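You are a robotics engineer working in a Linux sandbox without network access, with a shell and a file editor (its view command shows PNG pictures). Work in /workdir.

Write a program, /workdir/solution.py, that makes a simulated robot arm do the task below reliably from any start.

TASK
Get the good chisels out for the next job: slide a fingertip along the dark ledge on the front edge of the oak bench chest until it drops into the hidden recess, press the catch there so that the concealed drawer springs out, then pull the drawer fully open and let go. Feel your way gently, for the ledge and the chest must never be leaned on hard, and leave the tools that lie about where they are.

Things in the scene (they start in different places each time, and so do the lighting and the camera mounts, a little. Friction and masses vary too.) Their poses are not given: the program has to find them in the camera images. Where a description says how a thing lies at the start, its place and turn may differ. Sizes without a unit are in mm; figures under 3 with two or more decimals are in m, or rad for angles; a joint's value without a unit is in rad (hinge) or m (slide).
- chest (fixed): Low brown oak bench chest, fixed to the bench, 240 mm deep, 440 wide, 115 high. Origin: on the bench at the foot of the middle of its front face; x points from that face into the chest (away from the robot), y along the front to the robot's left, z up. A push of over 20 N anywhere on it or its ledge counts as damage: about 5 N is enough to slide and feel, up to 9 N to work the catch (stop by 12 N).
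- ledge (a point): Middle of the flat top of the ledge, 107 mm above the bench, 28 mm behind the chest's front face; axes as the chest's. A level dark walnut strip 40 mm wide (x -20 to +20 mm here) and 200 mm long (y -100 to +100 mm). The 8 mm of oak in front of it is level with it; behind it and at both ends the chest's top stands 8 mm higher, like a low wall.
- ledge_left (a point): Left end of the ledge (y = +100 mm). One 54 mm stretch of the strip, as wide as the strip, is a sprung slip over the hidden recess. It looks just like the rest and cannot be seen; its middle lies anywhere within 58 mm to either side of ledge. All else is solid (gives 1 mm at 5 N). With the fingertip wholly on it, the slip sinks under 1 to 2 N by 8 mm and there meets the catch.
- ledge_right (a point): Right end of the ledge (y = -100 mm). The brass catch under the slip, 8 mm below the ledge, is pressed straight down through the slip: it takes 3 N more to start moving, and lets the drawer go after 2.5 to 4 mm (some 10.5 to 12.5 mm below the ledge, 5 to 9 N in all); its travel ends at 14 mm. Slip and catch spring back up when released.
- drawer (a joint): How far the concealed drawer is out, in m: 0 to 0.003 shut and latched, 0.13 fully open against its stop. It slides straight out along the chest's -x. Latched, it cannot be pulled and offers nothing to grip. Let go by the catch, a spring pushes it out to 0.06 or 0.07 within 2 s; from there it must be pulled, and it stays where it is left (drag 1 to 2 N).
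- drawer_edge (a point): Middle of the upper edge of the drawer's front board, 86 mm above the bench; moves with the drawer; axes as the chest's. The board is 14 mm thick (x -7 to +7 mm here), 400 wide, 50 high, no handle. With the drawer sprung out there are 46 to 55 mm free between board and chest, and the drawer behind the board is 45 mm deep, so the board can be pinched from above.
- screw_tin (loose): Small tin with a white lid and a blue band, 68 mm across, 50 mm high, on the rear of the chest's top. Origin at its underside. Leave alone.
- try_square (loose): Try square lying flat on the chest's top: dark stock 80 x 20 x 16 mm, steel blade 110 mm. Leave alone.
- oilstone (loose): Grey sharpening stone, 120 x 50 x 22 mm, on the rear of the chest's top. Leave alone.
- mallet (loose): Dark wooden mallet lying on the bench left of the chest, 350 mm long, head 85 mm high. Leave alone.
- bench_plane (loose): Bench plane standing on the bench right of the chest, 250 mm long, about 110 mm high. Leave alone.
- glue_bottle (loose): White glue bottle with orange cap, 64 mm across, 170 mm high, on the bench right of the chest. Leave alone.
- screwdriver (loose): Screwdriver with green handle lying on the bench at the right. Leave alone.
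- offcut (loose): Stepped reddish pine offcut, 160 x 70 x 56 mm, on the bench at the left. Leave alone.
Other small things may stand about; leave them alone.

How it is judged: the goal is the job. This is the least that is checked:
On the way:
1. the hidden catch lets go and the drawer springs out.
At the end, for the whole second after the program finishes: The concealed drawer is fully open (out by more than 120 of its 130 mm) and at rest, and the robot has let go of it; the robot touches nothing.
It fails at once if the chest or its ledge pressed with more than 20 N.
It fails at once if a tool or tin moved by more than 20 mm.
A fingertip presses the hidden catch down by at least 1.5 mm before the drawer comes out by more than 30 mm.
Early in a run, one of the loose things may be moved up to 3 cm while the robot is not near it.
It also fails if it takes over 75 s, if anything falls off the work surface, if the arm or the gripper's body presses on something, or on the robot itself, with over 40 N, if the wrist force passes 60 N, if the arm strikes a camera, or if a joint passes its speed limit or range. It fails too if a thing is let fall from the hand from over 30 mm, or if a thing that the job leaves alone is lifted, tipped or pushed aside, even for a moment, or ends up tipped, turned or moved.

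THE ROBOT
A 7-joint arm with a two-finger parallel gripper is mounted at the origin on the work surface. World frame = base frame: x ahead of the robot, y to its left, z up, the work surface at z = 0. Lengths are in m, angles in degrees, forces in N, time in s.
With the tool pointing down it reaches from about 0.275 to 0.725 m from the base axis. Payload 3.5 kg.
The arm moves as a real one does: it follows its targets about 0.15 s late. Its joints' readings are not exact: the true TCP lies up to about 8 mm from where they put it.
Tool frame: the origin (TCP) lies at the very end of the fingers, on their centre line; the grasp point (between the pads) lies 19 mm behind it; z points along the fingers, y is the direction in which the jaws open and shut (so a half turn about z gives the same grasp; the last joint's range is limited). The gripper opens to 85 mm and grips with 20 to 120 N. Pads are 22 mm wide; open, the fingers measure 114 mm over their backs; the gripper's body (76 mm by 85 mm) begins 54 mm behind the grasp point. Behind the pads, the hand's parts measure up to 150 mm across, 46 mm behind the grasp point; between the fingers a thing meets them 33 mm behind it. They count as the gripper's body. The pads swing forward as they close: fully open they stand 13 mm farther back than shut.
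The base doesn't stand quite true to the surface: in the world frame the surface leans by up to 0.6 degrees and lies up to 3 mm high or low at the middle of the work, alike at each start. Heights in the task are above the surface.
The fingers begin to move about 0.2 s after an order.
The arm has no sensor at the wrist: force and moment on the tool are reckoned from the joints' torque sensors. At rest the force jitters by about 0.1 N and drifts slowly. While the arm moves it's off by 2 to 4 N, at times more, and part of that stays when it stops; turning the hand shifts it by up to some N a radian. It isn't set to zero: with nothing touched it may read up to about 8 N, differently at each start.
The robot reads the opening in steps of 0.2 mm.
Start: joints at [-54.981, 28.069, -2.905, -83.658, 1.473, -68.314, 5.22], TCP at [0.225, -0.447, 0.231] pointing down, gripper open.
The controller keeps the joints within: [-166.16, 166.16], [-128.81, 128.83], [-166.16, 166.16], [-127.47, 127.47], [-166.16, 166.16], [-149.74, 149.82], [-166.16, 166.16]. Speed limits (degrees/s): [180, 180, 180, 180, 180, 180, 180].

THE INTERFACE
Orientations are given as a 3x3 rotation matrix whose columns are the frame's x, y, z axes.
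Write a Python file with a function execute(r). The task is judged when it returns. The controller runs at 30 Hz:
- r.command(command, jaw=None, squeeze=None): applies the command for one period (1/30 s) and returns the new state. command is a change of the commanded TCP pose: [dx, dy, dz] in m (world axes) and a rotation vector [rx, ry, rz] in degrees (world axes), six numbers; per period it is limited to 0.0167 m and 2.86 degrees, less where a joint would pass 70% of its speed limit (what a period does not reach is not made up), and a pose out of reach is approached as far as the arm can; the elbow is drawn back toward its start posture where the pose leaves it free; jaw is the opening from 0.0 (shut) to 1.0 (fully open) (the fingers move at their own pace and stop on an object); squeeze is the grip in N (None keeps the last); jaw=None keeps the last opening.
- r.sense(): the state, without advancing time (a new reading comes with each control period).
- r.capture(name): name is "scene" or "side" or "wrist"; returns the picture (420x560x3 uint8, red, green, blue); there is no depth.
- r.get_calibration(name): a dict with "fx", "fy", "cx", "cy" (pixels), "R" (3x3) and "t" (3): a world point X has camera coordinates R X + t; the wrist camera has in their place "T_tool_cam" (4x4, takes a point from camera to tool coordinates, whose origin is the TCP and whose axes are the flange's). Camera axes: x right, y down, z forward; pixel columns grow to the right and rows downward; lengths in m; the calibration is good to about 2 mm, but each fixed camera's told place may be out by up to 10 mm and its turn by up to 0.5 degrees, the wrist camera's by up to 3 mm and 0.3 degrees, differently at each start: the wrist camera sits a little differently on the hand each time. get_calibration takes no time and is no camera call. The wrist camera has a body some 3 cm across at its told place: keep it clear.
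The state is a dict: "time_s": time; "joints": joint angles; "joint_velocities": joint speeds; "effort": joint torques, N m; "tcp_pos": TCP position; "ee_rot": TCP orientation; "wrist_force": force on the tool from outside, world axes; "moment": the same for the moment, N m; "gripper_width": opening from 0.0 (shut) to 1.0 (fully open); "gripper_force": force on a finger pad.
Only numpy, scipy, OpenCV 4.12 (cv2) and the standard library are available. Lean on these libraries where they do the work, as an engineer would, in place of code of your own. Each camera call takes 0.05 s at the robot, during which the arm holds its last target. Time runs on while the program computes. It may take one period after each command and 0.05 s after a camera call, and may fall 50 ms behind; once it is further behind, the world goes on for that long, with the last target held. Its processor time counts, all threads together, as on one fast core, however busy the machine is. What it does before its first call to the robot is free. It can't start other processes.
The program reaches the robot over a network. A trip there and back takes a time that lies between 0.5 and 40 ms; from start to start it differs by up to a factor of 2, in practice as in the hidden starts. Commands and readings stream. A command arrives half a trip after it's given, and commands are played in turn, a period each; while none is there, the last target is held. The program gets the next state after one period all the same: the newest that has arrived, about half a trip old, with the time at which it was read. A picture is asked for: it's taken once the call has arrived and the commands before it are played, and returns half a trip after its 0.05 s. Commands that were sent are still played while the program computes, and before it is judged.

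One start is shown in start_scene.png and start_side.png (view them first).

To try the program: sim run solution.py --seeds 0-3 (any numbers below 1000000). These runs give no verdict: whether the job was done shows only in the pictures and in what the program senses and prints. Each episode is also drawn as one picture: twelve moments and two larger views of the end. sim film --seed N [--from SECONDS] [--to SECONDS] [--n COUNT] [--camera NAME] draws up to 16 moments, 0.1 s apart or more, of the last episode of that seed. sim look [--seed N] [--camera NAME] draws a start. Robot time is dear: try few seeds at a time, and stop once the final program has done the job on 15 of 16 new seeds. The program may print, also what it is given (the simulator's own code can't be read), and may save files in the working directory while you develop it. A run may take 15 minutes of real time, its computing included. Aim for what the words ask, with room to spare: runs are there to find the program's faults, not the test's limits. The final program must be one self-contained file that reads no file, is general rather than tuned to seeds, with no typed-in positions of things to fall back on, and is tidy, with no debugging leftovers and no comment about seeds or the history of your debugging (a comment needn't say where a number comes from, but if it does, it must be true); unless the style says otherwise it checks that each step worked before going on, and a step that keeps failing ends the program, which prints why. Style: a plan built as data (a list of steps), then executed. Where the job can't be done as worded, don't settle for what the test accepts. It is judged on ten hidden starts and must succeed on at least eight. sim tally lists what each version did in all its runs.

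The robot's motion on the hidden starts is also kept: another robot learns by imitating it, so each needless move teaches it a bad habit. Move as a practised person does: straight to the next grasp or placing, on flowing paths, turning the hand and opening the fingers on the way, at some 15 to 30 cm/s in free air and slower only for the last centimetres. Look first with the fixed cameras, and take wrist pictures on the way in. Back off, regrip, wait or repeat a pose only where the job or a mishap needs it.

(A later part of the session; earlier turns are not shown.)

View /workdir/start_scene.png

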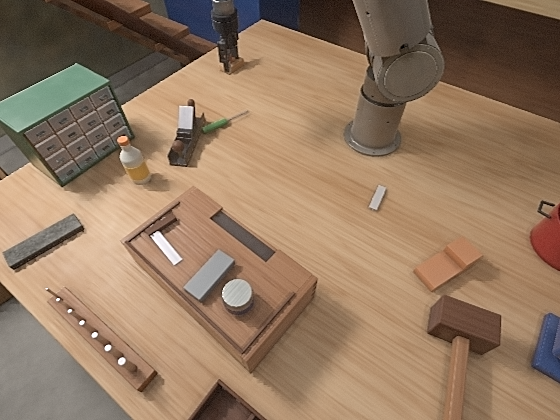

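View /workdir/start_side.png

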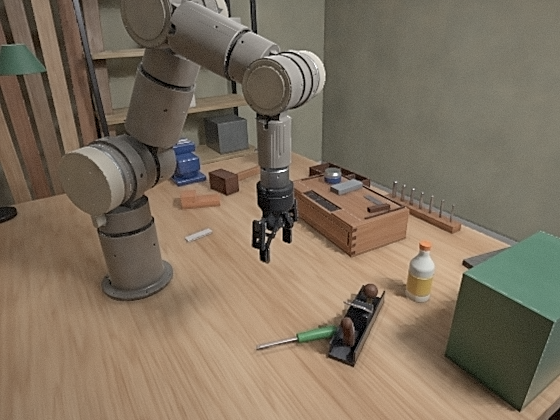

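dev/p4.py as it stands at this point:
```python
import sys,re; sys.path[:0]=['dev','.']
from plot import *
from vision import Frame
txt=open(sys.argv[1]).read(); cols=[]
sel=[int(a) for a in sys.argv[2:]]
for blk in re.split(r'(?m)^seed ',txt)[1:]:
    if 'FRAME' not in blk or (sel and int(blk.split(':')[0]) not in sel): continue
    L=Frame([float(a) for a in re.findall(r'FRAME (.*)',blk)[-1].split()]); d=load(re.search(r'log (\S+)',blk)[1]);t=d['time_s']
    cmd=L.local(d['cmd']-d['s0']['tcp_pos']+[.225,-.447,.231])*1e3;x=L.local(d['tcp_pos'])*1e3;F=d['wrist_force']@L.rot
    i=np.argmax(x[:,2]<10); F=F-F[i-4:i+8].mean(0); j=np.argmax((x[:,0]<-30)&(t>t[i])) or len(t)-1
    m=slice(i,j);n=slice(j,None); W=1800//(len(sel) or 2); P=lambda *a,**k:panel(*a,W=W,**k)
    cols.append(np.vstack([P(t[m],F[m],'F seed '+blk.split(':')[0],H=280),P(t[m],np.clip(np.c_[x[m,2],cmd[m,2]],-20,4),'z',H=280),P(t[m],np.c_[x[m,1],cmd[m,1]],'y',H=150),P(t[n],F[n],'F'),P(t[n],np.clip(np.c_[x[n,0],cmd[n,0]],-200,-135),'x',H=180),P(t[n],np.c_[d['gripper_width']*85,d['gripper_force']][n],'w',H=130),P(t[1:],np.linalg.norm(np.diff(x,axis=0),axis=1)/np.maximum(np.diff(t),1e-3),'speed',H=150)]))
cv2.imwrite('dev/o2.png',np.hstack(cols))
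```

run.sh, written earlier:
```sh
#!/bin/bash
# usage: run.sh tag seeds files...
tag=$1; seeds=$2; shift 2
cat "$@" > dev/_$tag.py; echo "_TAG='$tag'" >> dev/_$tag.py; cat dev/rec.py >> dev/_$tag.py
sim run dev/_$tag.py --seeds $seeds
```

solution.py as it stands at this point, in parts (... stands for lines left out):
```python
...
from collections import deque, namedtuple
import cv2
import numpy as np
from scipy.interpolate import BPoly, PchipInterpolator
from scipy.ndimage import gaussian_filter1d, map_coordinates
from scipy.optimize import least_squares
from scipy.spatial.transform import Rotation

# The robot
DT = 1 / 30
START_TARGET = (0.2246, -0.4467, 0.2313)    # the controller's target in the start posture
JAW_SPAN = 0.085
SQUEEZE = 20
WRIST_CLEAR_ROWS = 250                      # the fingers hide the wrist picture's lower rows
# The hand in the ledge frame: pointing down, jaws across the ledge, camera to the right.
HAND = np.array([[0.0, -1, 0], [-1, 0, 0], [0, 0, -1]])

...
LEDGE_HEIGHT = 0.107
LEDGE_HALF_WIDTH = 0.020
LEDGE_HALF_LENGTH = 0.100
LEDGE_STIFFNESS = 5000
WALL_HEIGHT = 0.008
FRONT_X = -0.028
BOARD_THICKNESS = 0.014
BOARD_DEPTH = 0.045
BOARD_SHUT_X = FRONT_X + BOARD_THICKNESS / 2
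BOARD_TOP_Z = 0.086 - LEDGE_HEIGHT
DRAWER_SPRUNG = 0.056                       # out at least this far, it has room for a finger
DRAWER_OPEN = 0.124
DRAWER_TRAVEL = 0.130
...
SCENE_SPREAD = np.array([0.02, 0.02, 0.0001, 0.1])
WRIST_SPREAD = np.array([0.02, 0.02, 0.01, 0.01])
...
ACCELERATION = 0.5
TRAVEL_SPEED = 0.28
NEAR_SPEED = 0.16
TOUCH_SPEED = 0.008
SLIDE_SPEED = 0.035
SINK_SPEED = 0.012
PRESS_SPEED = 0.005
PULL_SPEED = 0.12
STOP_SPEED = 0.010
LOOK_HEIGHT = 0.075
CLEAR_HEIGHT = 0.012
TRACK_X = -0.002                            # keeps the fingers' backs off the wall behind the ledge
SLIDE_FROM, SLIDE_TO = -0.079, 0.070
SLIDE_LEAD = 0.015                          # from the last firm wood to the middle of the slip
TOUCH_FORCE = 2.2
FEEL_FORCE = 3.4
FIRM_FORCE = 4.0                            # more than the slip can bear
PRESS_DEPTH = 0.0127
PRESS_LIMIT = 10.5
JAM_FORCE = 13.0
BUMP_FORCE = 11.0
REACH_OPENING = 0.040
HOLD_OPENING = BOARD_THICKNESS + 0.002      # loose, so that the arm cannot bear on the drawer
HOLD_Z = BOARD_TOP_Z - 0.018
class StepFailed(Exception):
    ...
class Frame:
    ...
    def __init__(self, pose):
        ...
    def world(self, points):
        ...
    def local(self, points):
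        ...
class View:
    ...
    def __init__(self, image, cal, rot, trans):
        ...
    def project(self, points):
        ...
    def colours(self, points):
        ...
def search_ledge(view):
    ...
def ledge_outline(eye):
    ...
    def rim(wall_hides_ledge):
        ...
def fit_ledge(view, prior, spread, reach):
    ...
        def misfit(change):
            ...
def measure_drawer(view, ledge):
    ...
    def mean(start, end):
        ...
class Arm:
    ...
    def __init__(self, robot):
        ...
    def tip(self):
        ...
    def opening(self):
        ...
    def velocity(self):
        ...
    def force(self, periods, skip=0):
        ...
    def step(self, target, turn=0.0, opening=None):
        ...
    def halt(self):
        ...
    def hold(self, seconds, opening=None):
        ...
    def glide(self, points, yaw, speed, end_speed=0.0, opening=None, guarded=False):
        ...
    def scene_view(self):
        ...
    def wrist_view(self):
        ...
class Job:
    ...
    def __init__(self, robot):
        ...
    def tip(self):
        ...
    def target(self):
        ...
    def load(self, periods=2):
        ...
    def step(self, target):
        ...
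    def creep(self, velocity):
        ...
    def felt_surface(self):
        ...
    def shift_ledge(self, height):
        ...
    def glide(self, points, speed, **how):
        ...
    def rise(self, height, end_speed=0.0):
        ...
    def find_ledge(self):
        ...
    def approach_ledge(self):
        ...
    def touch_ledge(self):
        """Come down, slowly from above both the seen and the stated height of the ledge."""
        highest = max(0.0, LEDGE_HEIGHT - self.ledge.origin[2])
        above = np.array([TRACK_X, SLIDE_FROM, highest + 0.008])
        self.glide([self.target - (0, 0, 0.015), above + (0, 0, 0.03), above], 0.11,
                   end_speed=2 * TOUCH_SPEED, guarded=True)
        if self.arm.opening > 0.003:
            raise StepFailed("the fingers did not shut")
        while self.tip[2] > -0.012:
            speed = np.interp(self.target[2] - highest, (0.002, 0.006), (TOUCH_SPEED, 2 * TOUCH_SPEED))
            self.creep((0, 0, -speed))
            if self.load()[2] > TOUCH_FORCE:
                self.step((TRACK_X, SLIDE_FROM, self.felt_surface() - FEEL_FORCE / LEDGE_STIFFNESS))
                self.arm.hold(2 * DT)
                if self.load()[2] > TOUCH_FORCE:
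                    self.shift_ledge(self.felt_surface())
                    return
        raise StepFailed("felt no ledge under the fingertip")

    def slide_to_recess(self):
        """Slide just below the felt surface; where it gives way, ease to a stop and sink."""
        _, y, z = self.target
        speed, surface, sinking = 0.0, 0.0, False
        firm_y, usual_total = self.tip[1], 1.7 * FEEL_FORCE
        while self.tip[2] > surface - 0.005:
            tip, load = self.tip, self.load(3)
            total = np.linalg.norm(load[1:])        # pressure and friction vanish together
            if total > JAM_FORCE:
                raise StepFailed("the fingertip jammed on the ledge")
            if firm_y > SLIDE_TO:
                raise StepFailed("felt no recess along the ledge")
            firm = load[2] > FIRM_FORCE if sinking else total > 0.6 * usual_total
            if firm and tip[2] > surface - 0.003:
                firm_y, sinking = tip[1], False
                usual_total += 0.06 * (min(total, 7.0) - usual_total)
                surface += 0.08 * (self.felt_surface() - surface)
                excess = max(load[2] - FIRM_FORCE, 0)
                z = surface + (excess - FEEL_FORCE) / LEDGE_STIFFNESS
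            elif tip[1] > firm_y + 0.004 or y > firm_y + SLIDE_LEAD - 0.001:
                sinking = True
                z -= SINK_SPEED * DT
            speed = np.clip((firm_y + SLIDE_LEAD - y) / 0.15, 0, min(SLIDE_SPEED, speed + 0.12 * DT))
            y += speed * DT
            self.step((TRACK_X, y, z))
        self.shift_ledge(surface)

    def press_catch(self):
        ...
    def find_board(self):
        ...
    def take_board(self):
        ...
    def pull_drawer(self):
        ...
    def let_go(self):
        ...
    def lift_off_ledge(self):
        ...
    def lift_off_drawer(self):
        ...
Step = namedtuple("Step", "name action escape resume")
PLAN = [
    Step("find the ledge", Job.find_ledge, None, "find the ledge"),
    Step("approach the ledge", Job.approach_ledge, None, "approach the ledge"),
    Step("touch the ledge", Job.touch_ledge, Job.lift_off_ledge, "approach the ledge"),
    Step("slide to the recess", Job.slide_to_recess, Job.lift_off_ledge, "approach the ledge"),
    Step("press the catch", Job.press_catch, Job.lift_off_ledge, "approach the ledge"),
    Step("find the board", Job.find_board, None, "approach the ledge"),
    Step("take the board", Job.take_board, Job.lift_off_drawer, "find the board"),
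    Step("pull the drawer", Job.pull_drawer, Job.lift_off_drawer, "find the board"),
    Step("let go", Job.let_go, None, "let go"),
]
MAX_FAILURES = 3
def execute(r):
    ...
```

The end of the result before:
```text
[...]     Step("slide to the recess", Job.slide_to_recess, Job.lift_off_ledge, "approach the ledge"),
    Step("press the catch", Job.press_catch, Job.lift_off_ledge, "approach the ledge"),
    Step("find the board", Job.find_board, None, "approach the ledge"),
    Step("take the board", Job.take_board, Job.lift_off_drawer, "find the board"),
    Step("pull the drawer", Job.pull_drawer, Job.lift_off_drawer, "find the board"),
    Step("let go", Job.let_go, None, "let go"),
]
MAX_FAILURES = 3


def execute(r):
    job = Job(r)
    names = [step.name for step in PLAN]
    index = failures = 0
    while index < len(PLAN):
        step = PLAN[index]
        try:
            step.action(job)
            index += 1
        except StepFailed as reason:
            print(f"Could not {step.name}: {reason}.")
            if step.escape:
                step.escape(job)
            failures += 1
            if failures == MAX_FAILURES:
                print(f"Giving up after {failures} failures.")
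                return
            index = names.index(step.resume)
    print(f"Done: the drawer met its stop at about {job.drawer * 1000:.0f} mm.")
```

```bash
cd /workdir; md5sum solution.py; sim run solution.py --seeds 2000-2007
```

```text
6d4d20f3aeaa60063023ec6602458757  solution.py
seed 2000: ran (14.85 s, 0.07 s of it while the program computed)
  peaks (forces smoothed over 0.04 s; joint_speed as a share of its limit): {'wrist_N': 8.74, 'joint_speed': 0.38}
  printed:
    Done: the drawer met its stop at about 131 mm.
seed 2001: ran (13.86 s, 0.08 s of it while the program computed)
  peaks (forces smoothed over 0.04 s; joint_speed as a share of its limit): {'wrist_N': 10.39, 'joint_speed': 0.29}
  printed:
    Done: the drawer met its stop at about 133 mm.
seed 2002: ran (20.44 s, 0.08 s of it while the program computed)
  peaks (forces smoothed over 0.04 s; joint_speed as a share of its limit): {'wrist_N': 12.97, 'joint_speed': 0.41}
  printed:
    Could not slide to the recess: the fingertip jammed on the ledge.
    Done: the drawer met its stop at about 130 mm.
seed 2003: ran (14.16 s)
  peaks (forces smoothed over 0.04 s; joint_speed as a share of its limit): {'wrist_N': 9.53, 'joint_speed': 0.27}
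  printed:
    Done: the drawer met its stop at about 132 mm.
seed 2004: ran (14.08 s)
  peaks (forces smoothed over 0.04 s; joint_speed as a share of its limit): {'wrist_N': 12.32, 'joint_speed': 0.31}
  printed:
    Done: the drawer met its stop at about 132 mm.
seed 2005: ran (12.86 s, 0.08 s of it while the program computed)
  peaks (forces smoothed over 0.04 s; joint_speed as a share of its limit): {'wrist_N': 8.4, 'joint_speed': 0.23}
  printed:
    Done: the drawer met its stop at about 129 mm.
seed 2006: ran (16.29 s, 0.08 s of it while the program computed)
  peaks (forces smoothed over 0.04 s; joint_speed as a share of its limit): {'wrist_N': 10.94, 'joint_speed': 0.3}
  printed:
    Done: the drawer met its stop at about 132 mm.
seed 2007: ran (14.4 s)
  peaks (forces smoothed over 0.04 s; joint_speed as a share of its limit): {'wrist_N': 11.27, 'joint_speed': 0.37}
  printed:
    Done: the drawer met its stop at about 128 mm.
seed 2000 drawn, picture: /workdir/pics/film_59_2000.png
seed 2001 drawn, picture: /workdir/pics/film_59_2001.png
seed 2002 drawn, picture: /workdir/pics/film_59_2002.png
seed 2003 drawn, picture: /workdir/pics/film_59_2003.png
seed 2004 drawn, picture: /workdir/pics/film_59_2004.png
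seed 2005 drawn, picture: /workdir/pics/film_59_2005.png
seed 2006 drawn, picture: /workdir/pics/film_59_2006.png
seed 2007 drawn, picture: /workdir/pics/film_59_2007.png
8 run
```

```bash
cd /workdir; dev/run.sh v4 2002,2004 solution.py dev/trace.py > dev/out.txt; cat dev/out.txt; sed -i 's/re.findall(r.FRAME (.\*).,blk)\[-1\]/re.findall(r"FRAME (.*)",blk)[0]/' dev/p4.py; python3 dev/p4.py dev/out.txt 2002 2004
```

View /workdir/dev/o2.png

View /workdir/pics/film_59_2002.png

```text
seed 2002: ran (20.9 s, 0.08 s of it while the program computed)
  peaks (forces smoothed over 0.04 s; joint_speed as a share of its limit): {'wrist_N': 12.97, 'joint_speed': 0.41}
  printed:
    FRAME 0.5553162904504207 0.0018281812483725611 0.10749828139297829 -0.5168539413127295
    touch the ledge      2.41 tip [ -2.  -79.   -1.2] z 107.1 load [-0.6 -1.7  5.8] drawer 0.0
    slide to the recess  4.28 tip [ -1.8 -45.7  -2.5] z 107.1 load [ -0.9 -11.1   8.4] drawer 0.0
    Could not slide to the recess: the fingertip jammed on the ledge.
    FRAME 0.5546275689870265 0.0021005409249610094 0.10580863978551155 -0.5119602259875576
    touch the ledge      7.28 tip [ -1.9 -79.2  -1.1] z 106.5 load [-1.9  0.6  5.6] drawer 0.0
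    slide to the recess  9.18 tip [-2.4 45.7 -5.3] z 106.3 load [ 0.4 -1.9  1. ] drawer 0.0
    press the catch      13.25 tip [-3.6 46.6 -7.2] z 106.3 load [3.7 2.2 1.8] drawer 0.0
    find the board       14.78 tip [-3.6 46.6 -7.2] z 106.3 load [3.7 2.2 1.8] drawer 62.0
    take the board       14.78 tip [-82.9   0.  -38.5] z 106.3 load [1.  0.4 0.3] drawer 62.0
    pull the drawer      16.49 tip [-1.514e+02  1.000e-01 -3.890e+01] z 106.3 load [ 6.3 -0.7 -6. ] drawer 130.4
    let go               18.12 tip [-150.5    0.3   13.7] z 106.3 load [-2.3 -1.1 -0.1] drawer 130.4
    Done: the drawer met its stop at about 130 mm.
    log /workdir/dev/logs/v4_88014.pkl
seed 2004: ran (14.57 s, 0.06 s of it while the program computed)
  peaks (forces smoothed over 0.04 s; joint_speed as a share of its limit): {'wrist_N': 12.42, 'joint_speed': 0.31}
  printed:
    FRAME 0.5681231197005275 0.06082916123100187 0.10608812568249025 -0.12184246570411925
    touch the ledge      2.66 tip [ -1.9 -79.1  -1.3] z 106.6 load [-1.9  1.7  6.3] drawer 0.0
    slide to the recess  4.57 tip [ -1.7 -18.2  -5.3] z 106.3 load [-1.3 -1.1  0.2] drawer 0.0
    press the catch      6.83 tip [ -3.2 -17.8  -7.8] z 106.3 load [ 2.9 -0.7  1.7] drawer 0.0
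    find the board       8.30 tip [ -3.2 -17.8  -7.8] z 106.3 load [ 2.9 -0.7  1.7] drawer 64.5
    take the board       8.30 tip [-85.4  -0.  -38.5] z 106.3 load [ 0.7 -0.5 -1.7] drawer 64.5
    pull the drawer      9.95 tip [-1.531e+02  1.000e-01 -3.890e+01] z 106.3 load [ 4.9 -2.1 -5.3] drawer 132.0
    let go               11.78 tip [-152.2    0.3   13. ] z 106.3 load [-2.3 -1.7 -1.2] drawer 132.0
    Done: the drawer met its stop at about 132 mm.
    log /workdir/dev/logs/v4_30290.pkl
seed 2002 drawn, picture: /workdir/pics/film_61_2002.png
seed 2004 drawn, picture: /workdir/pics/film_61_2004.png
2 run
```

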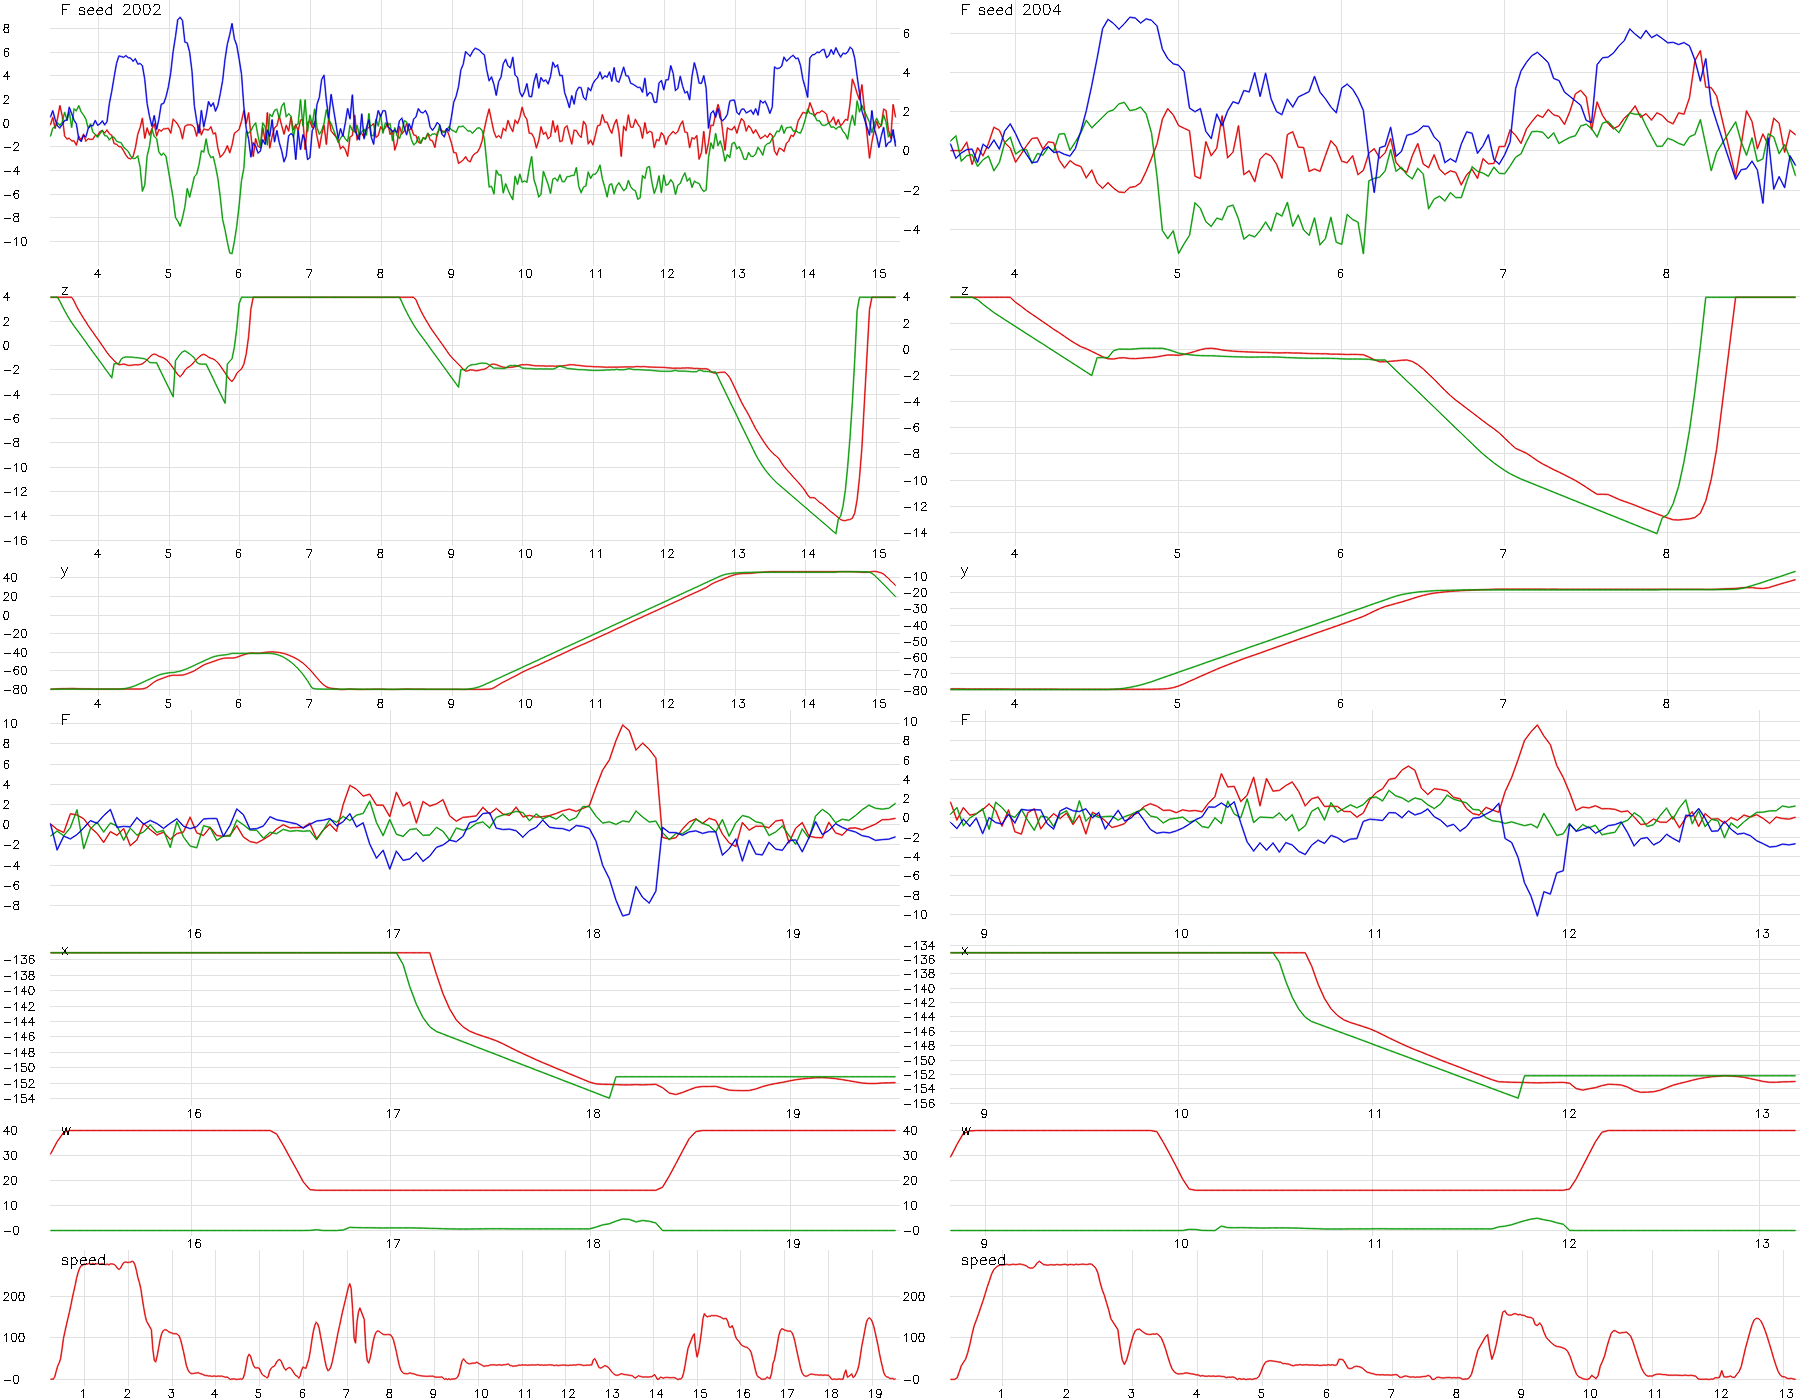

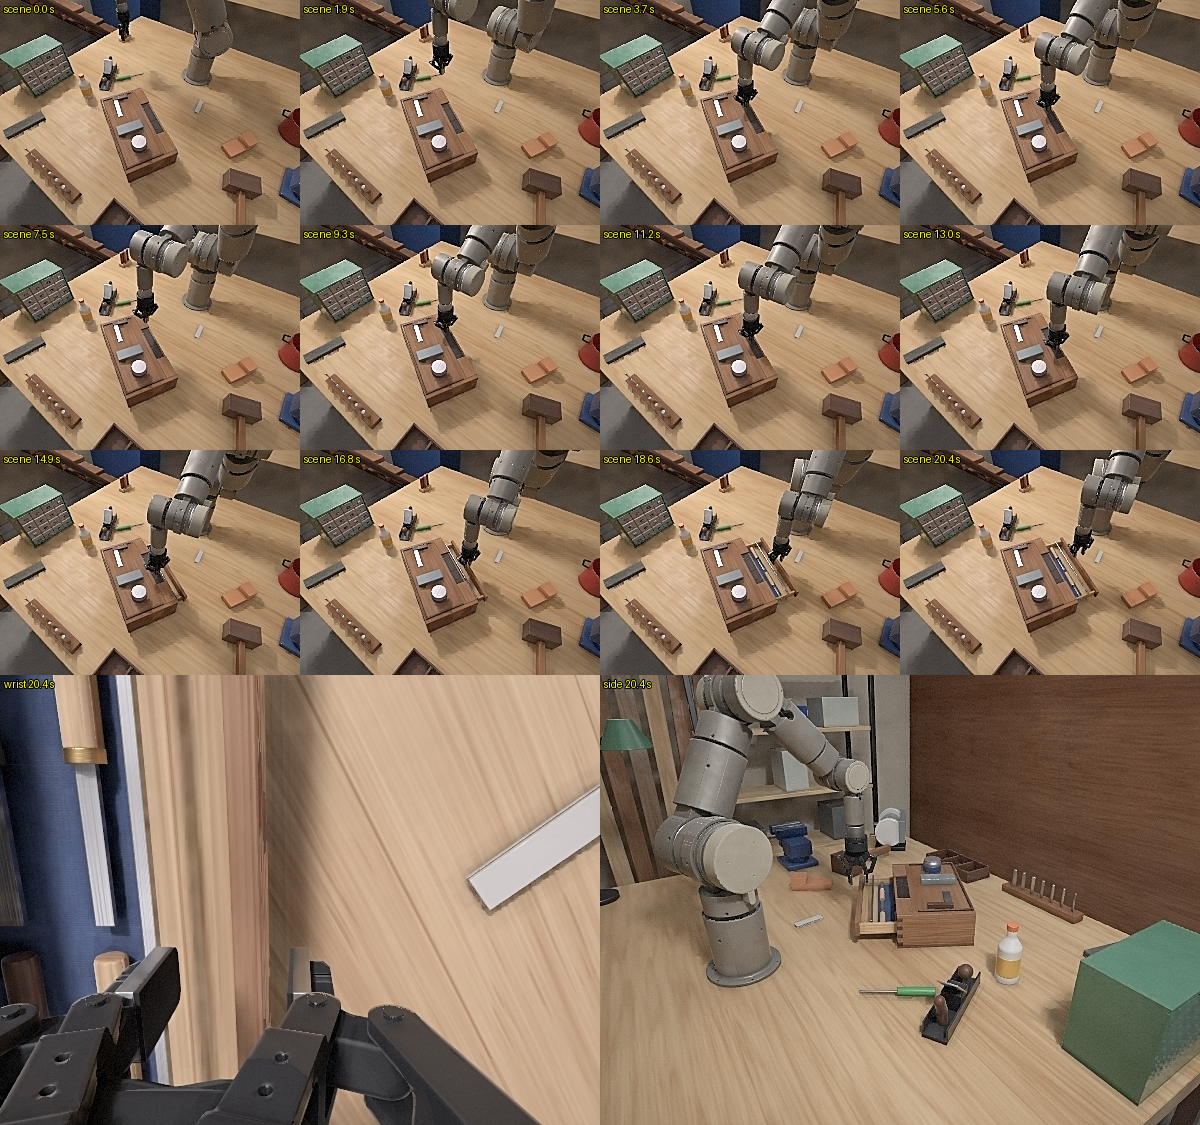

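```bash
cd /workdir; python3 - <<'E'
s=open('solution.py').read()
def rep(a,b):
    global s
    assert s.count(a)==1,a
    s=s.replace(a,b)
rep("FEEL_FORCE = 3.4\nFIRM_FORCE = 4.0                            # more than the slip can bear\n","FEEL_FORCE = 4.0                            # more than the slip can bear\nRELIEF_FORCE = 6.5\n")
rep("load[2] > FIRM_FORCE if sinking","load[2] > FEEL_FORCE if sinking")
rep("1.7 * FEEL_FORCE","1.4 * FEEL_FORCE")
rep("max(load[2] - FIRM_FORCE, 0)","max(load[2] - RELIEF_FORCE, 0)")
rep("""                z -= SINK_SPEED * DT
""","""                z -= np.interp(surface - z, (0.002, 0.003), (PRESS_SPEED, SINK_SPEED)) * DT
""")
open('solution.py','w').write(s)
E
dev/run.sh v5 2002,2004,2,2007 solution.py dev/trace.py > dev/out.txt; grep "seed.*ran\|peaks\|Could\|Done\|slide" dev/out.txt; python3 dev/p4.py dev/out.txt 2002 2004 2 2007
```

View /workdir/dev/o2.png

```text
seed 2002: ran (16.2 s, 0.08 s of it while the program computed)
  peaks (forces smoothed over 0.04 s; joint_speed as a share of its limit): {'wrist_N': 10.94, 'joint_speed': 0.41}
    slide to the recess  4.28 tip [-1.7 47.  -5. ] z 106.4 load [-1.  -2.8  2.3] drawer 0.0
    Done: the drawer met its stop at about 131 mm.
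seed 2004: ran (14.71 s, 0.06 s of it while the program computed)
  peaks (forces smoothed over 0.04 s; joint_speed as a share of its limit): {'wrist_N': 10.45, 'joint_speed': 0.31}
    slide to the recess  4.57 tip [ -1.2 -17.4  -5.2] z 106.3 load [ 0.1 -1.3 -0.3] drawer 0.0
    Done: the drawer met its stop at about 132 mm.
seed 2: ran (13.78 s, 0.08 s of it while the program computed)
  peaks (forces smoothed over 0.04 s; joint_speed as a share of its limit): {'wrist_N': 10.74, 'joint_speed': 0.47}
    slide to the recess  4.12 tip [ -1.5 -27.7  -5.1] z 106.7 load [ 0.9 -0.9 -0.6] drawer 0.0
    Done: the drawer met its stop at about 130 mm.
seed 2007: ran (15.17 s, 0.08 s of it while the program computed)
  peaks (forces smoothed over 0.04 s; joint_speed as a share of its limit): {'wrist_N': 11.13, 'joint_speed': 0.37}
    slide to the recess  4.23 tip [-1.2 20.7 -5.1] z 106.3 load [-1.6 -2.5  1.1] drawer 0.0
    Done: the drawer met its stop at about 128 mm.
```

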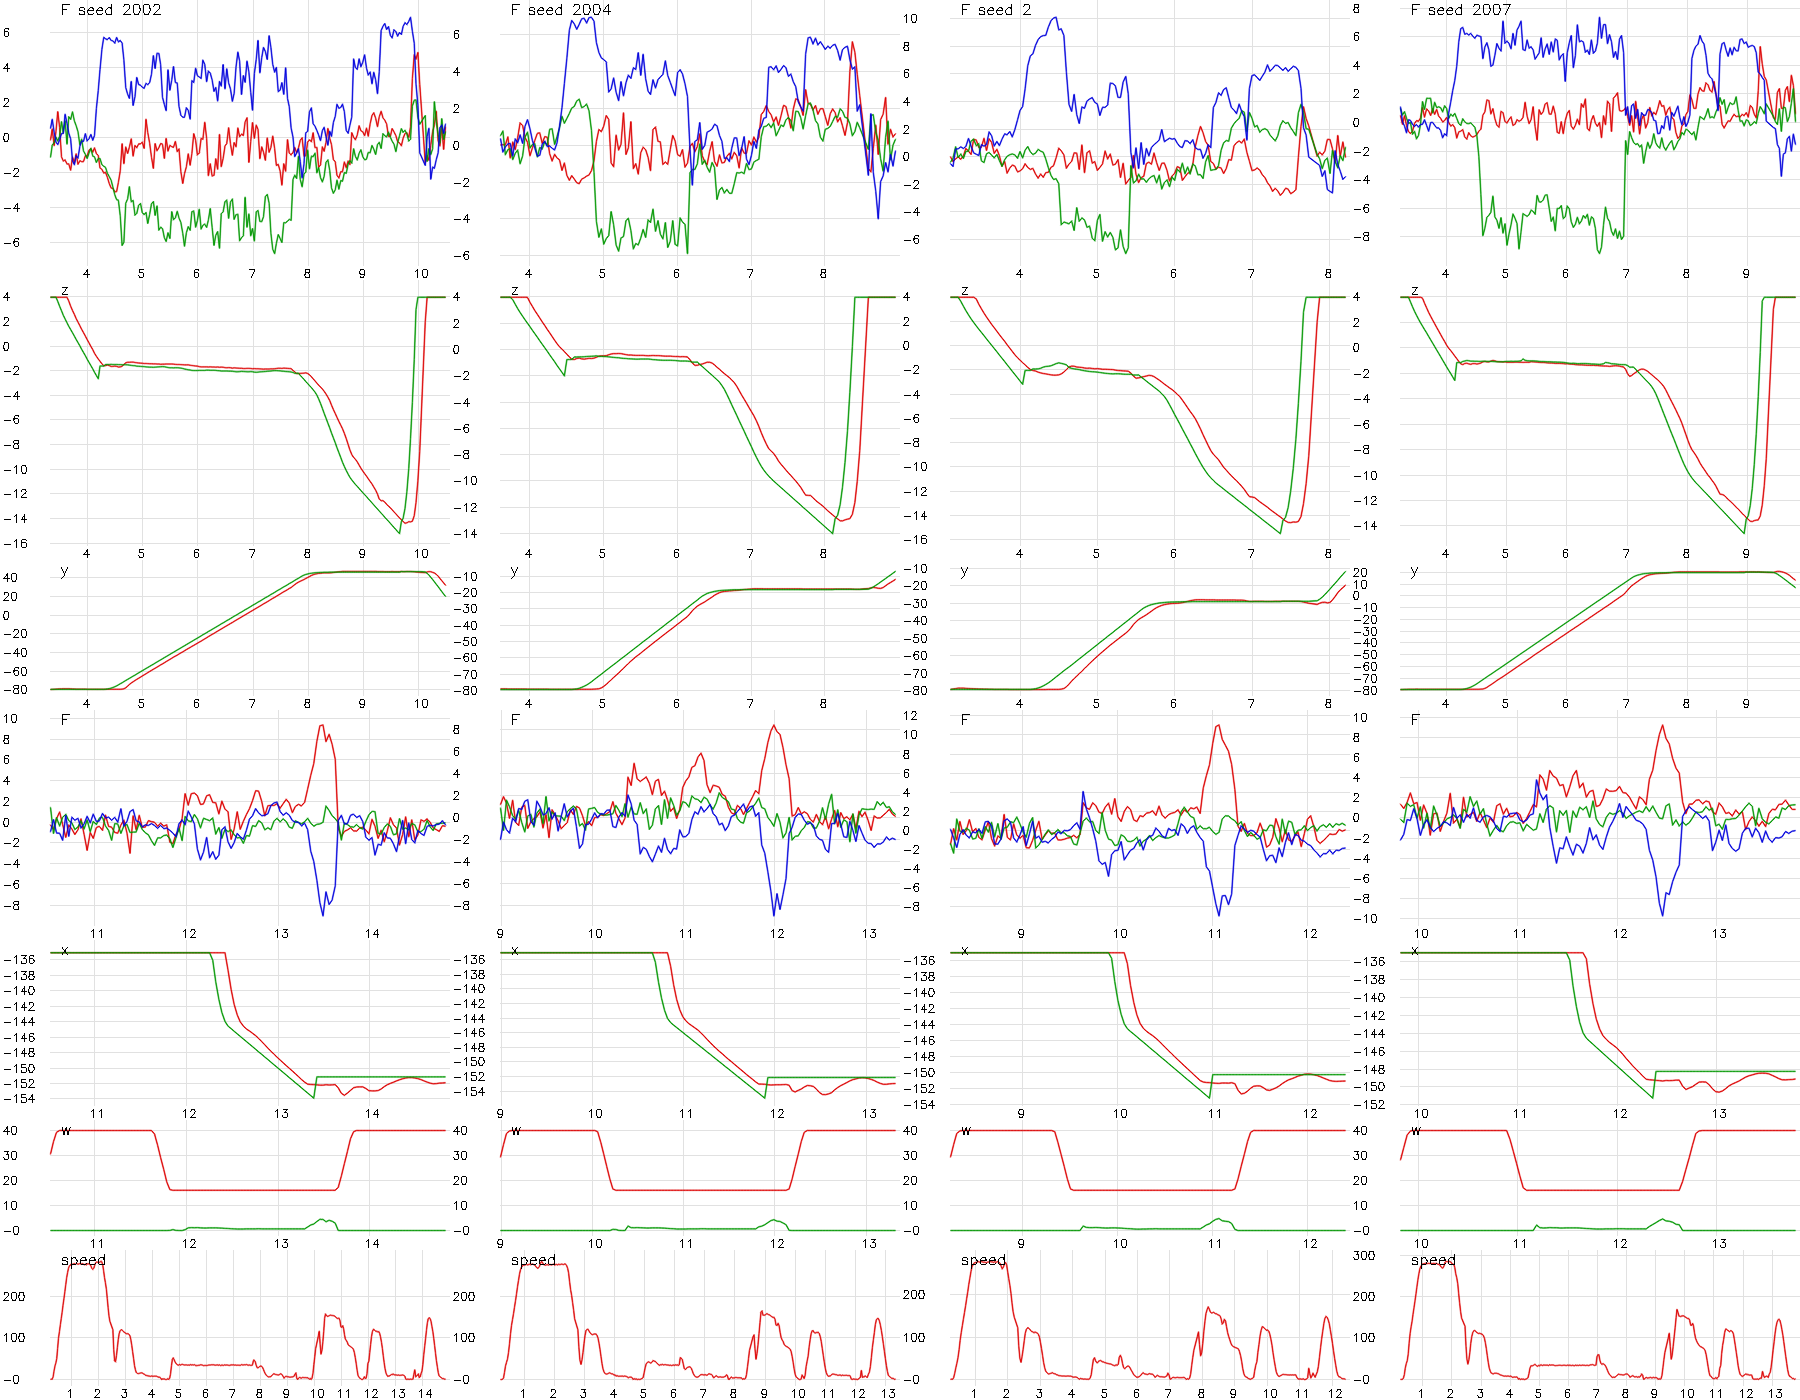

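```bash
cd /workdir; python3 - <<'E'
s=open('solution.py').read()
s=s.replace('"""Come down, slowly from above both the seen and the stated height of the ledge."""','"""Come down until the ledge is felt, slowing above its seen or stated height, whichever is higher."""')
s=s.replace("# the controller's target in the start posture","# the controller's TCP target in the fixed start posture")
open('solution.py','w').write(s)
E
sed -n 1,70p solution.py; md5sum solution.py; sim run solution.py --seeds 3000-3007
```

```text
"""Feel along the chest's ledge for the hidden catch, press it and pull the drawer open.

Places are given in the ledge frame: origin in the middle of the ledge's top, x into
the chest, y along the ledge to the left, z up. Units are m, s, N and rad.
"""
from collections import deque, namedtuple

import cv2
import numpy as np
from scipy.interpolate import BPoly, PchipInterpolator
from scipy.ndimage import gaussian_filter1d, map_coordinates
from scipy.optimize import least_squares
from scipy.spatial.transform import Rotation

# The robot
DT = 1 / 30
START_TARGET = (0.2246, -0.4467, 0.2313)    # the controller's TCP target in the fixed start posture
JAW_SPAN = 0.085
SQUEEZE = 20
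WRIST_CLEAR_ROWS = 250                      # the fingers hide the wrist picture's lower rows
# The hand in the ledge frame: pointing down, jaws across the ledge, camera to the right.
HAND = np.array([[0.0, -1, 0], [-1, 0, 0], [0, 0, -1]])

# The chest
LEDGE_HEIGHT = 0.107
LEDGE_HALF_WIDTH = 0.020
LEDGE_HALF_LENGTH = 0.100
LEDGE_STIFFNESS = 5000
WALL_HEIGHT = 0.008
FRONT_X = -0.028
BOARD_THICKNESS = 0.014
BOARD_DEPTH = 0.045
BOARD_SHUT_X = FRONT_X + BOARD_THICKNESS / 2
BOARD_TOP_Z = 0.086 - LEDGE_HEIGHT
DRAWER_SPRUNG = 0.056                       # out at least this far, it has room for a finger
DRAWER_OPEN = 0.124
DRAWER_TRAVEL = 0.130

# How far a fit may move the ledge's x, y, z and yaw from what was known before
SCENE_SPREAD = np.array([0.02, 0.02, 0.0001, 0.1])
WRIST_SPREAD = np.array([0.02, 0.02, 0.01, 0.01])

# The motion
ACCELERATION = 0.5
TRAVEL_SPEED = 0.28
NEAR_SPEED = 0.16
TOUCH_SPEED = 0.008
SLIDE_SPEED = 0.035
SINK_SPEED = 0.012
PRESS_SPEED = 0.005
PULL_SPEED = 0.12
STOP_SPEED = 0.010
LOOK_HEIGHT = 0.075
CLEAR_HEIGHT = 0.012
TRACK_X = -0.002                            # keeps the fingers' backs off the wall behind the ledge
SLIDE_FROM, SLIDE_TO = -0.079, 0.070
SLIDE_LEAD = 0.015                          # from the last firm wood to the middle of the slip
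TOUCH_FORCE = 2.2
FEEL_FORCE = 4.0                            # more than the slip can bear
RELIEF_FORCE = 6.5
PRESS_DEPTH = 0.0127
PRESS_LIMIT = 10.5
JAM_FORCE = 13.0
BUMP_FORCE = 11.0
REACH_OPENING = 0.040
HOLD_OPENING = BOARD_THICKNESS + 0.002      # loose, so that the arm cannot bear on the drawer
HOLD_Z = BOARD_TOP_Z - 0.018


class StepFailed(Exception):
0bac1f661ee7523c312a6c07adb563fa  solution.py
seed 3000: ran (14.82 s)
  peaks (forces smoothed over 0.04 s; joint_speed as a share of its limit): {'wrist_N': 11.1, 'joint_speed': 0.34}
  printed:
    Done: the drawer met its stop at about 128 mm.
seed 3001: ran (13.73 s, 0.05 s of it while the program computed)
  peaks (forces smoothed over 0.04 s; joint_speed as a share of its limit): {'wrist_N': 11.74, 'joint_speed': 0.34}
  printed:
    Done: the drawer met its stop at about 128 mm.
seed 3002: ran (12.47 s, 0.05 s of it while the program computed)
  peaks (forces smoothed over 0.04 s; joint_speed as a share of its limit): {'wrist_N': 9.49, 'joint_speed': 0.3}
  printed:
    Done: the drawer met its stop at about 130 mm.
seed 3003: ran (14.6 s, 0.06 s of it while the program computed)
  peaks (forces smoothed over 0.04 s; joint_speed as a share of its limit): {'wrist_N': 8.76, 'joint_speed': 0.34}
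  printed:
    Done: the drawer met its stop at about 131 mm.
seed 3004: ran (14.24 s)
  peaks (forces smoothed over 0.04 s; joint_speed as a share of its limit): {'wrist_N': 11.38, 'joint_speed': 0.26}
  printed:
    Done: the drawer met its stop at about 131 mm.
seed 3005: ran (16.26 s, 0.08 s of it while the program computed)
  peaks (forces smoothed over 0.04 s; joint_speed as a share of its limit): {'wrist_N': 9.59, 'joint_speed': 0.23}
  printed:
    Done: the drawer met its stop at about 130 mm.
seed 3006: ran (13.45 s)
  peaks (forces smoothed over 0.04 s; joint_speed as a share of its limit): {'wrist_N': 9.61, 'joint_speed': 0.28}
  printed:
    Done: the drawer met its stop at about 131 mm.
seed 3007: ran (16.45 s, 0.07 s of it while the program computed)
  peaks (forces smoothed over 0.04 s; joint_speed as a share of its limit): {'wrist_N': 9.88, 'joint_speed': 0.26}
  printed:
    Done: the drawer met its stop at about 130 mm.
seed 3000 drawn, picture: /workdir/pics/film_73_3000.png
seed 3001 drawn, picture: /workdir/pics/film_73_3001.png
seed 3002 drawn, picture: /workdir/pics/film_73_3002.png
seed 3003 drawn, picture: /workdir/pics/film_73_3003.png
seed 3004 drawn, picture: /workdir/pics/film_73_3004.png
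seed 3005 drawn, picture: /workdir/pics/film_73_3005.png
seed 3006 drawn, picture: /workdir/pics/film_73_3006.png
seed 3007 drawn, picture: /workdir/pics/film_73_3007.png
8 run
```

```bash
cd /workdir; sim run solution.py --seeds 3008-3015 | grep -v "printed:\|drawn"; python3 - <<'E'
import cv2,glob,numpy as np
T=[]
for s in range(3000,3016):
    im=cv2.imread(sorted(glob.glob('pics/film_*_%d.png'%s))[-1])
    T.append(np.hstack([im[:225,:300],im[450:675,900:1200],cv2.resize(im[675:,600:],(300,225),interpolation=cv2.INTER_AREA)]))
cv2.imwrite('dev/o.png',np.vstack([np.hstack(T[i:i+2]) for i in range(0,16,2)]))
E
sim tally | tail -15; md5sum solution.py
```

View /workdir/dev/o.png

```text
seed 3008: ran (16.26 s, 0.05 s of it while the program computed)
  peaks (forces smoothed over 0.04 s; joint_speed as a share of its limit): {'wrist_N': 9.9, 'joint_speed': 0.25}
    Done: the drawer met its stop at about 129 mm.
seed 3009: ran (14.55 s)
  peaks (forces smoothed over 0.04 s; joint_speed as a share of its limit): {'wrist_N': 10.52, 'joint_speed': 0.29}
    Done: the drawer met its stop at about 131 mm.
seed 3010: ran (17.0 s, 0.08 s of it while the program computed)
  peaks (forces smoothed over 0.04 s; joint_speed as a share of its limit): {'wrist_N': 10.51, 'joint_speed': 0.38}
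    Done: the drawer met its stop at about 133 mm.
seed 3011: ran (16.44 s, 0.05 s of it while the program computed)
  peaks (forces smoothed over 0.04 s; joint_speed as a share of its limit): {'wrist_N': 11.67, 'joint_speed': 0.35}
    Done: the drawer met its stop at about 131 mm.
seed 3012: ran (15.57 s)
  peaks (forces smoothed over 0.04 s; joint_speed as a share of its limit): {'wrist_N': 9.0, 'joint_speed': 0.29}
    Done: the drawer met its stop at about 131 mm.
seed 3013: ran (14.22 s, 0.06 s of it while the program computed)
  peaks (forces smoothed over 0.04 s; joint_speed as a share of its limit): {'wrist_N': 9.71, 'joint_speed': 0.25}
    Done: the drawer met its stop at about 132 mm.
seed 3014: ran (15.06 s)
  peaks (forces smoothed over 0.04 s; joint_speed as a share of its limit): {'wrist_N': 9.52, 'joint_speed': 0.21}
    Done: the drawer met its stop at about 132 mm.
seed 3015: ran (13.17 s, 0.07 s of it while the program computed)
  peaks (forces smoothed over 0.04 s; joint_speed as a share of its limit): {'wrist_N': 12.15, 'joint_speed': 0.35}
    Done: the drawer met its stop at about 129 mm.
8 run
versions 1-1: 8 runs
version 2, dev/_e1.py: 2 runs, on seeds 0-1; peak wrist force 1 N, highest fall 0 mm, largest shift of a thing to be left alone 0 mm
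version 3, dev/_e2.py: 2 runs, on seeds 0-1; peak wrist force 18 N, highest fall 0 mm, largest shift of a thing to be left alone 0 mm
version 4, dev/_e3.py: 2 runs, on seeds 0-1; peak wrist force 18 N, highest fall 0 mm, largest shift of a thing to be left alone 0 mm
version 5, dev/_v1.py: 3 runs, on seeds 0-2; peak wrist force 23 N, highest fall 0 mm, largest shift of a thing to be left alone 0 mm
version 6, dev/_v2.py: 3 runs, on seeds 2-4; peak wrist force 10 N, highest fall 0 mm, largest shift of a thing to be left alone 0 mm
version 7, dev/grab2.py: 24 runs, on seeds 100-123; peak wrist force 0 N, highest fall 0 mm, largest shift of a thing to be left alone 0 mm
version 8, dev/_v3.py: 6 runs, on seeds 5-10; peak wrist force 12 N, highest fall 0 mm, largest shift of a thing to be left alone 0 mm
version 9, dev/_f1.py: 1 runs, on seeds 9; peak wrist force 11 N, highest fall 0 mm, largest shift of a thing to be left alone 0 mm
version 10, solution.py: 8 runs, on seeds 2000-2007; peak wrist force 13 N, highest fall 0 mm, largest shift of a thing to be left alone 0 mm
version 11, dev/_v4.py: 2 runs, on seeds 2002,2004; peak wrist force 13 N, highest fall 0 mm, largest shift of a thing to be left alone 0 mm
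version 12, dev/_v5.py: 4 runs, on seeds 2,2002,2004,2007; peak wrist force 11 N, highest fall 0 mm, largest shift of a thing to be left alone 0 mm
version 13, solution.py as it stands: 16 runs, on seeds 3000-3015; peak wrist force 12 N, highest fall 0 mm, largest shift of a thing to be left alone 0 mm
0bac1f661ee7523c312a6c07adb563fa  solution.py
```

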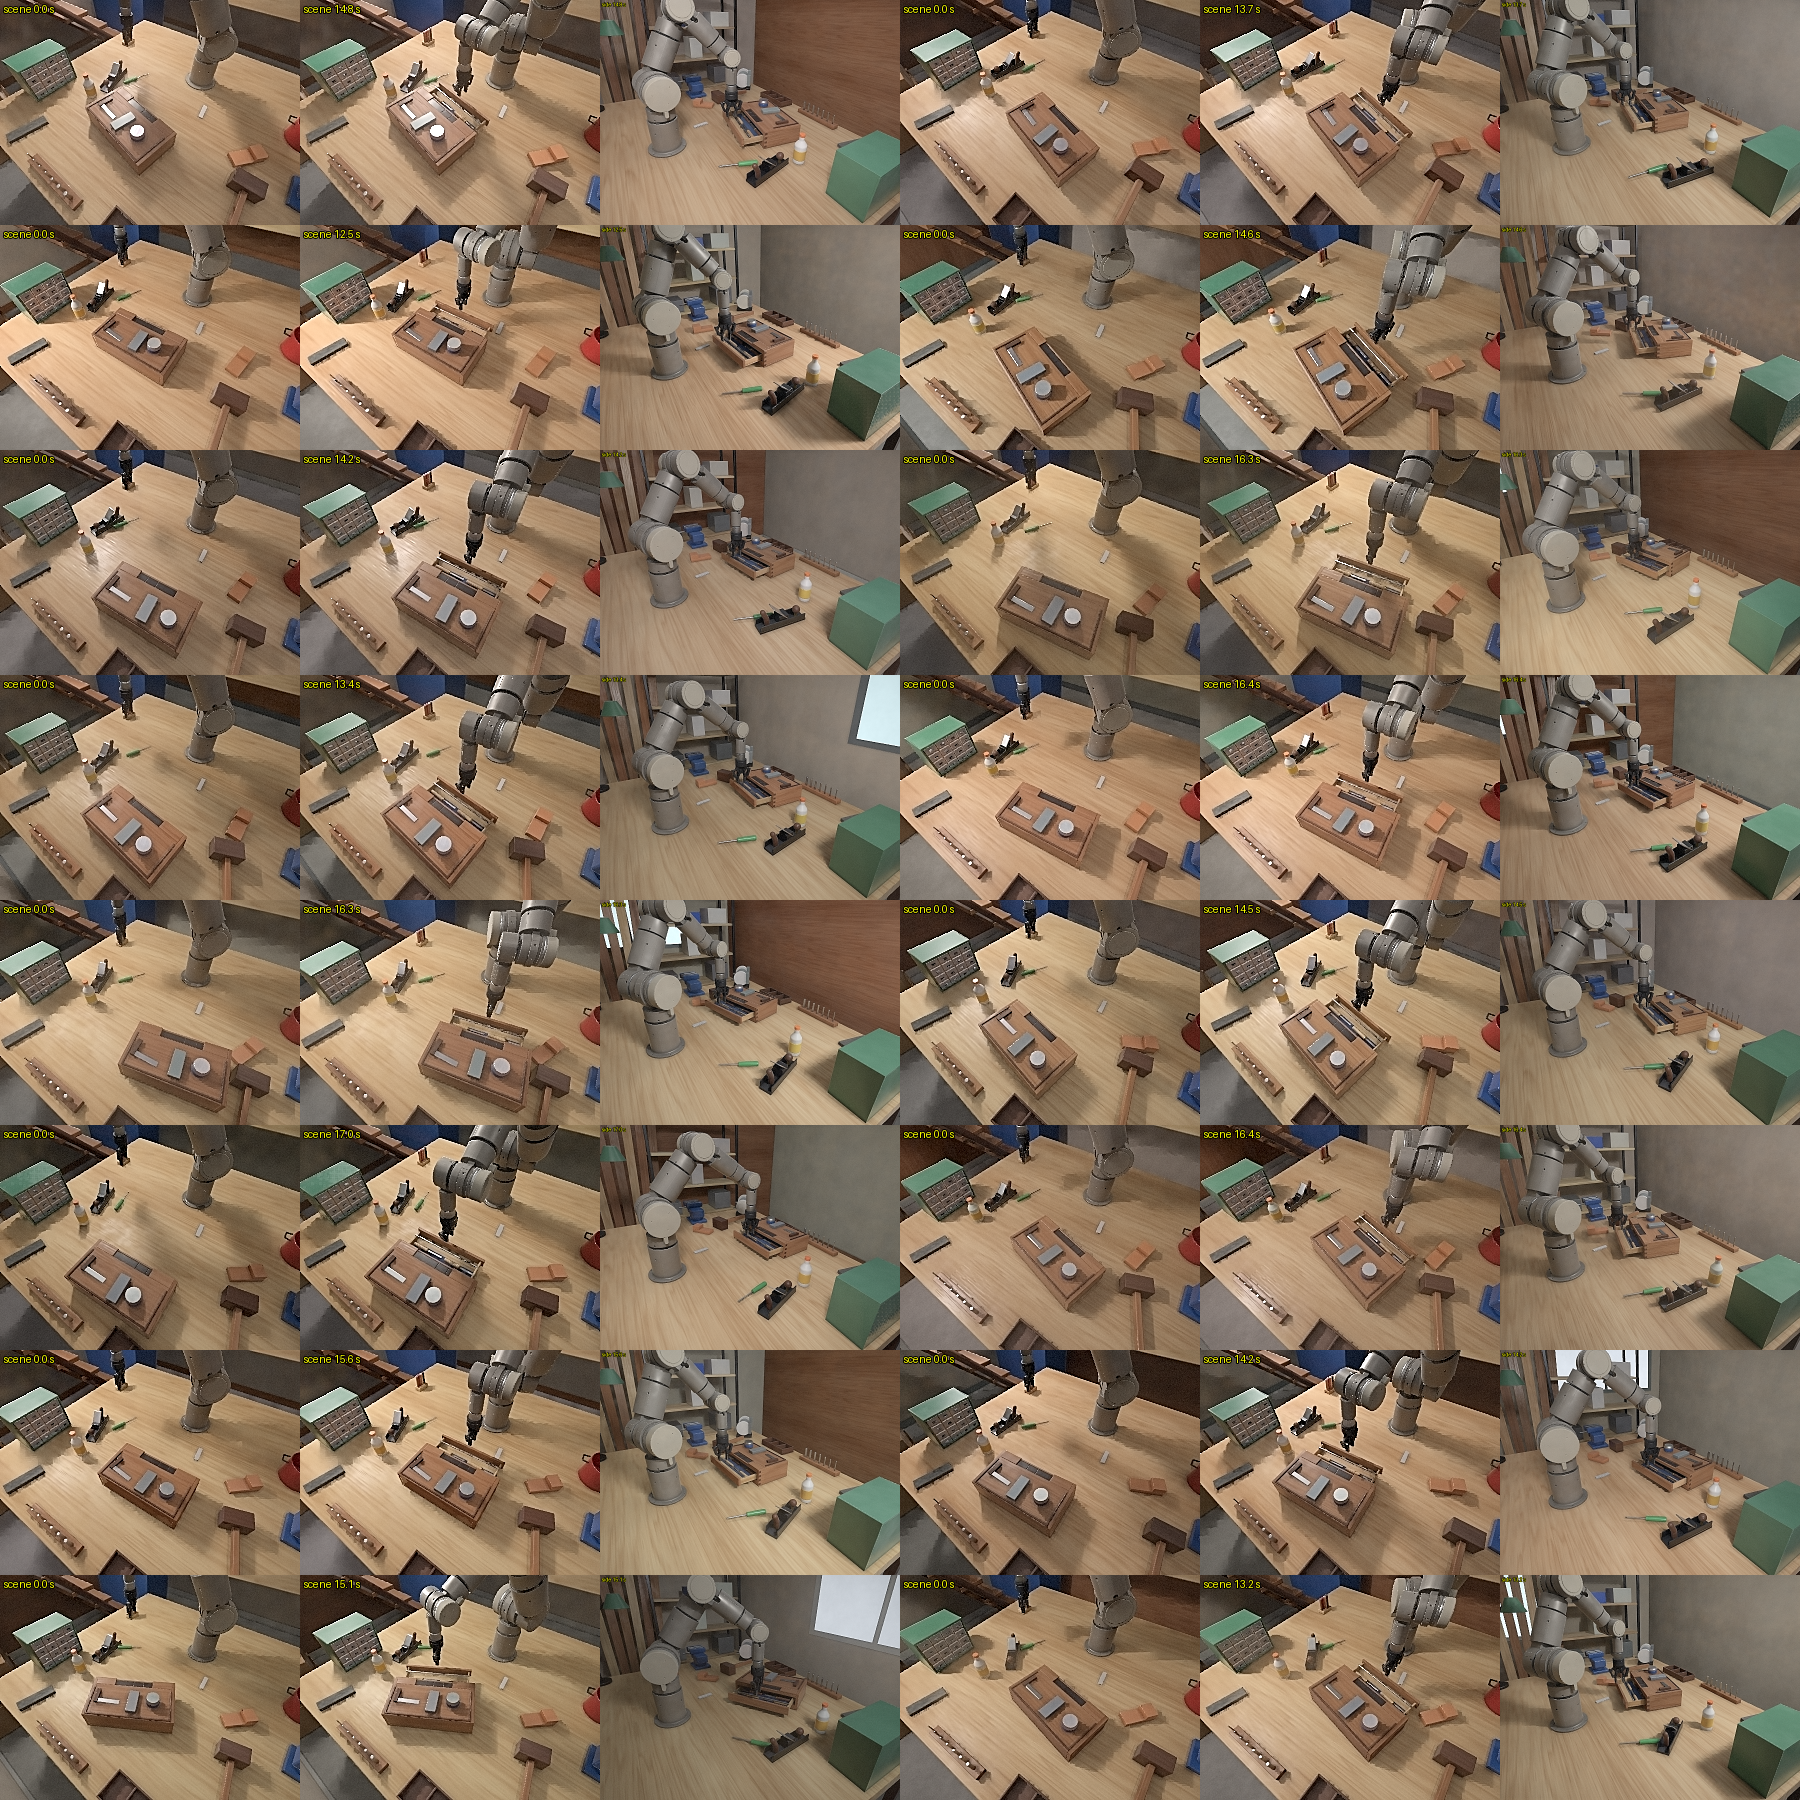

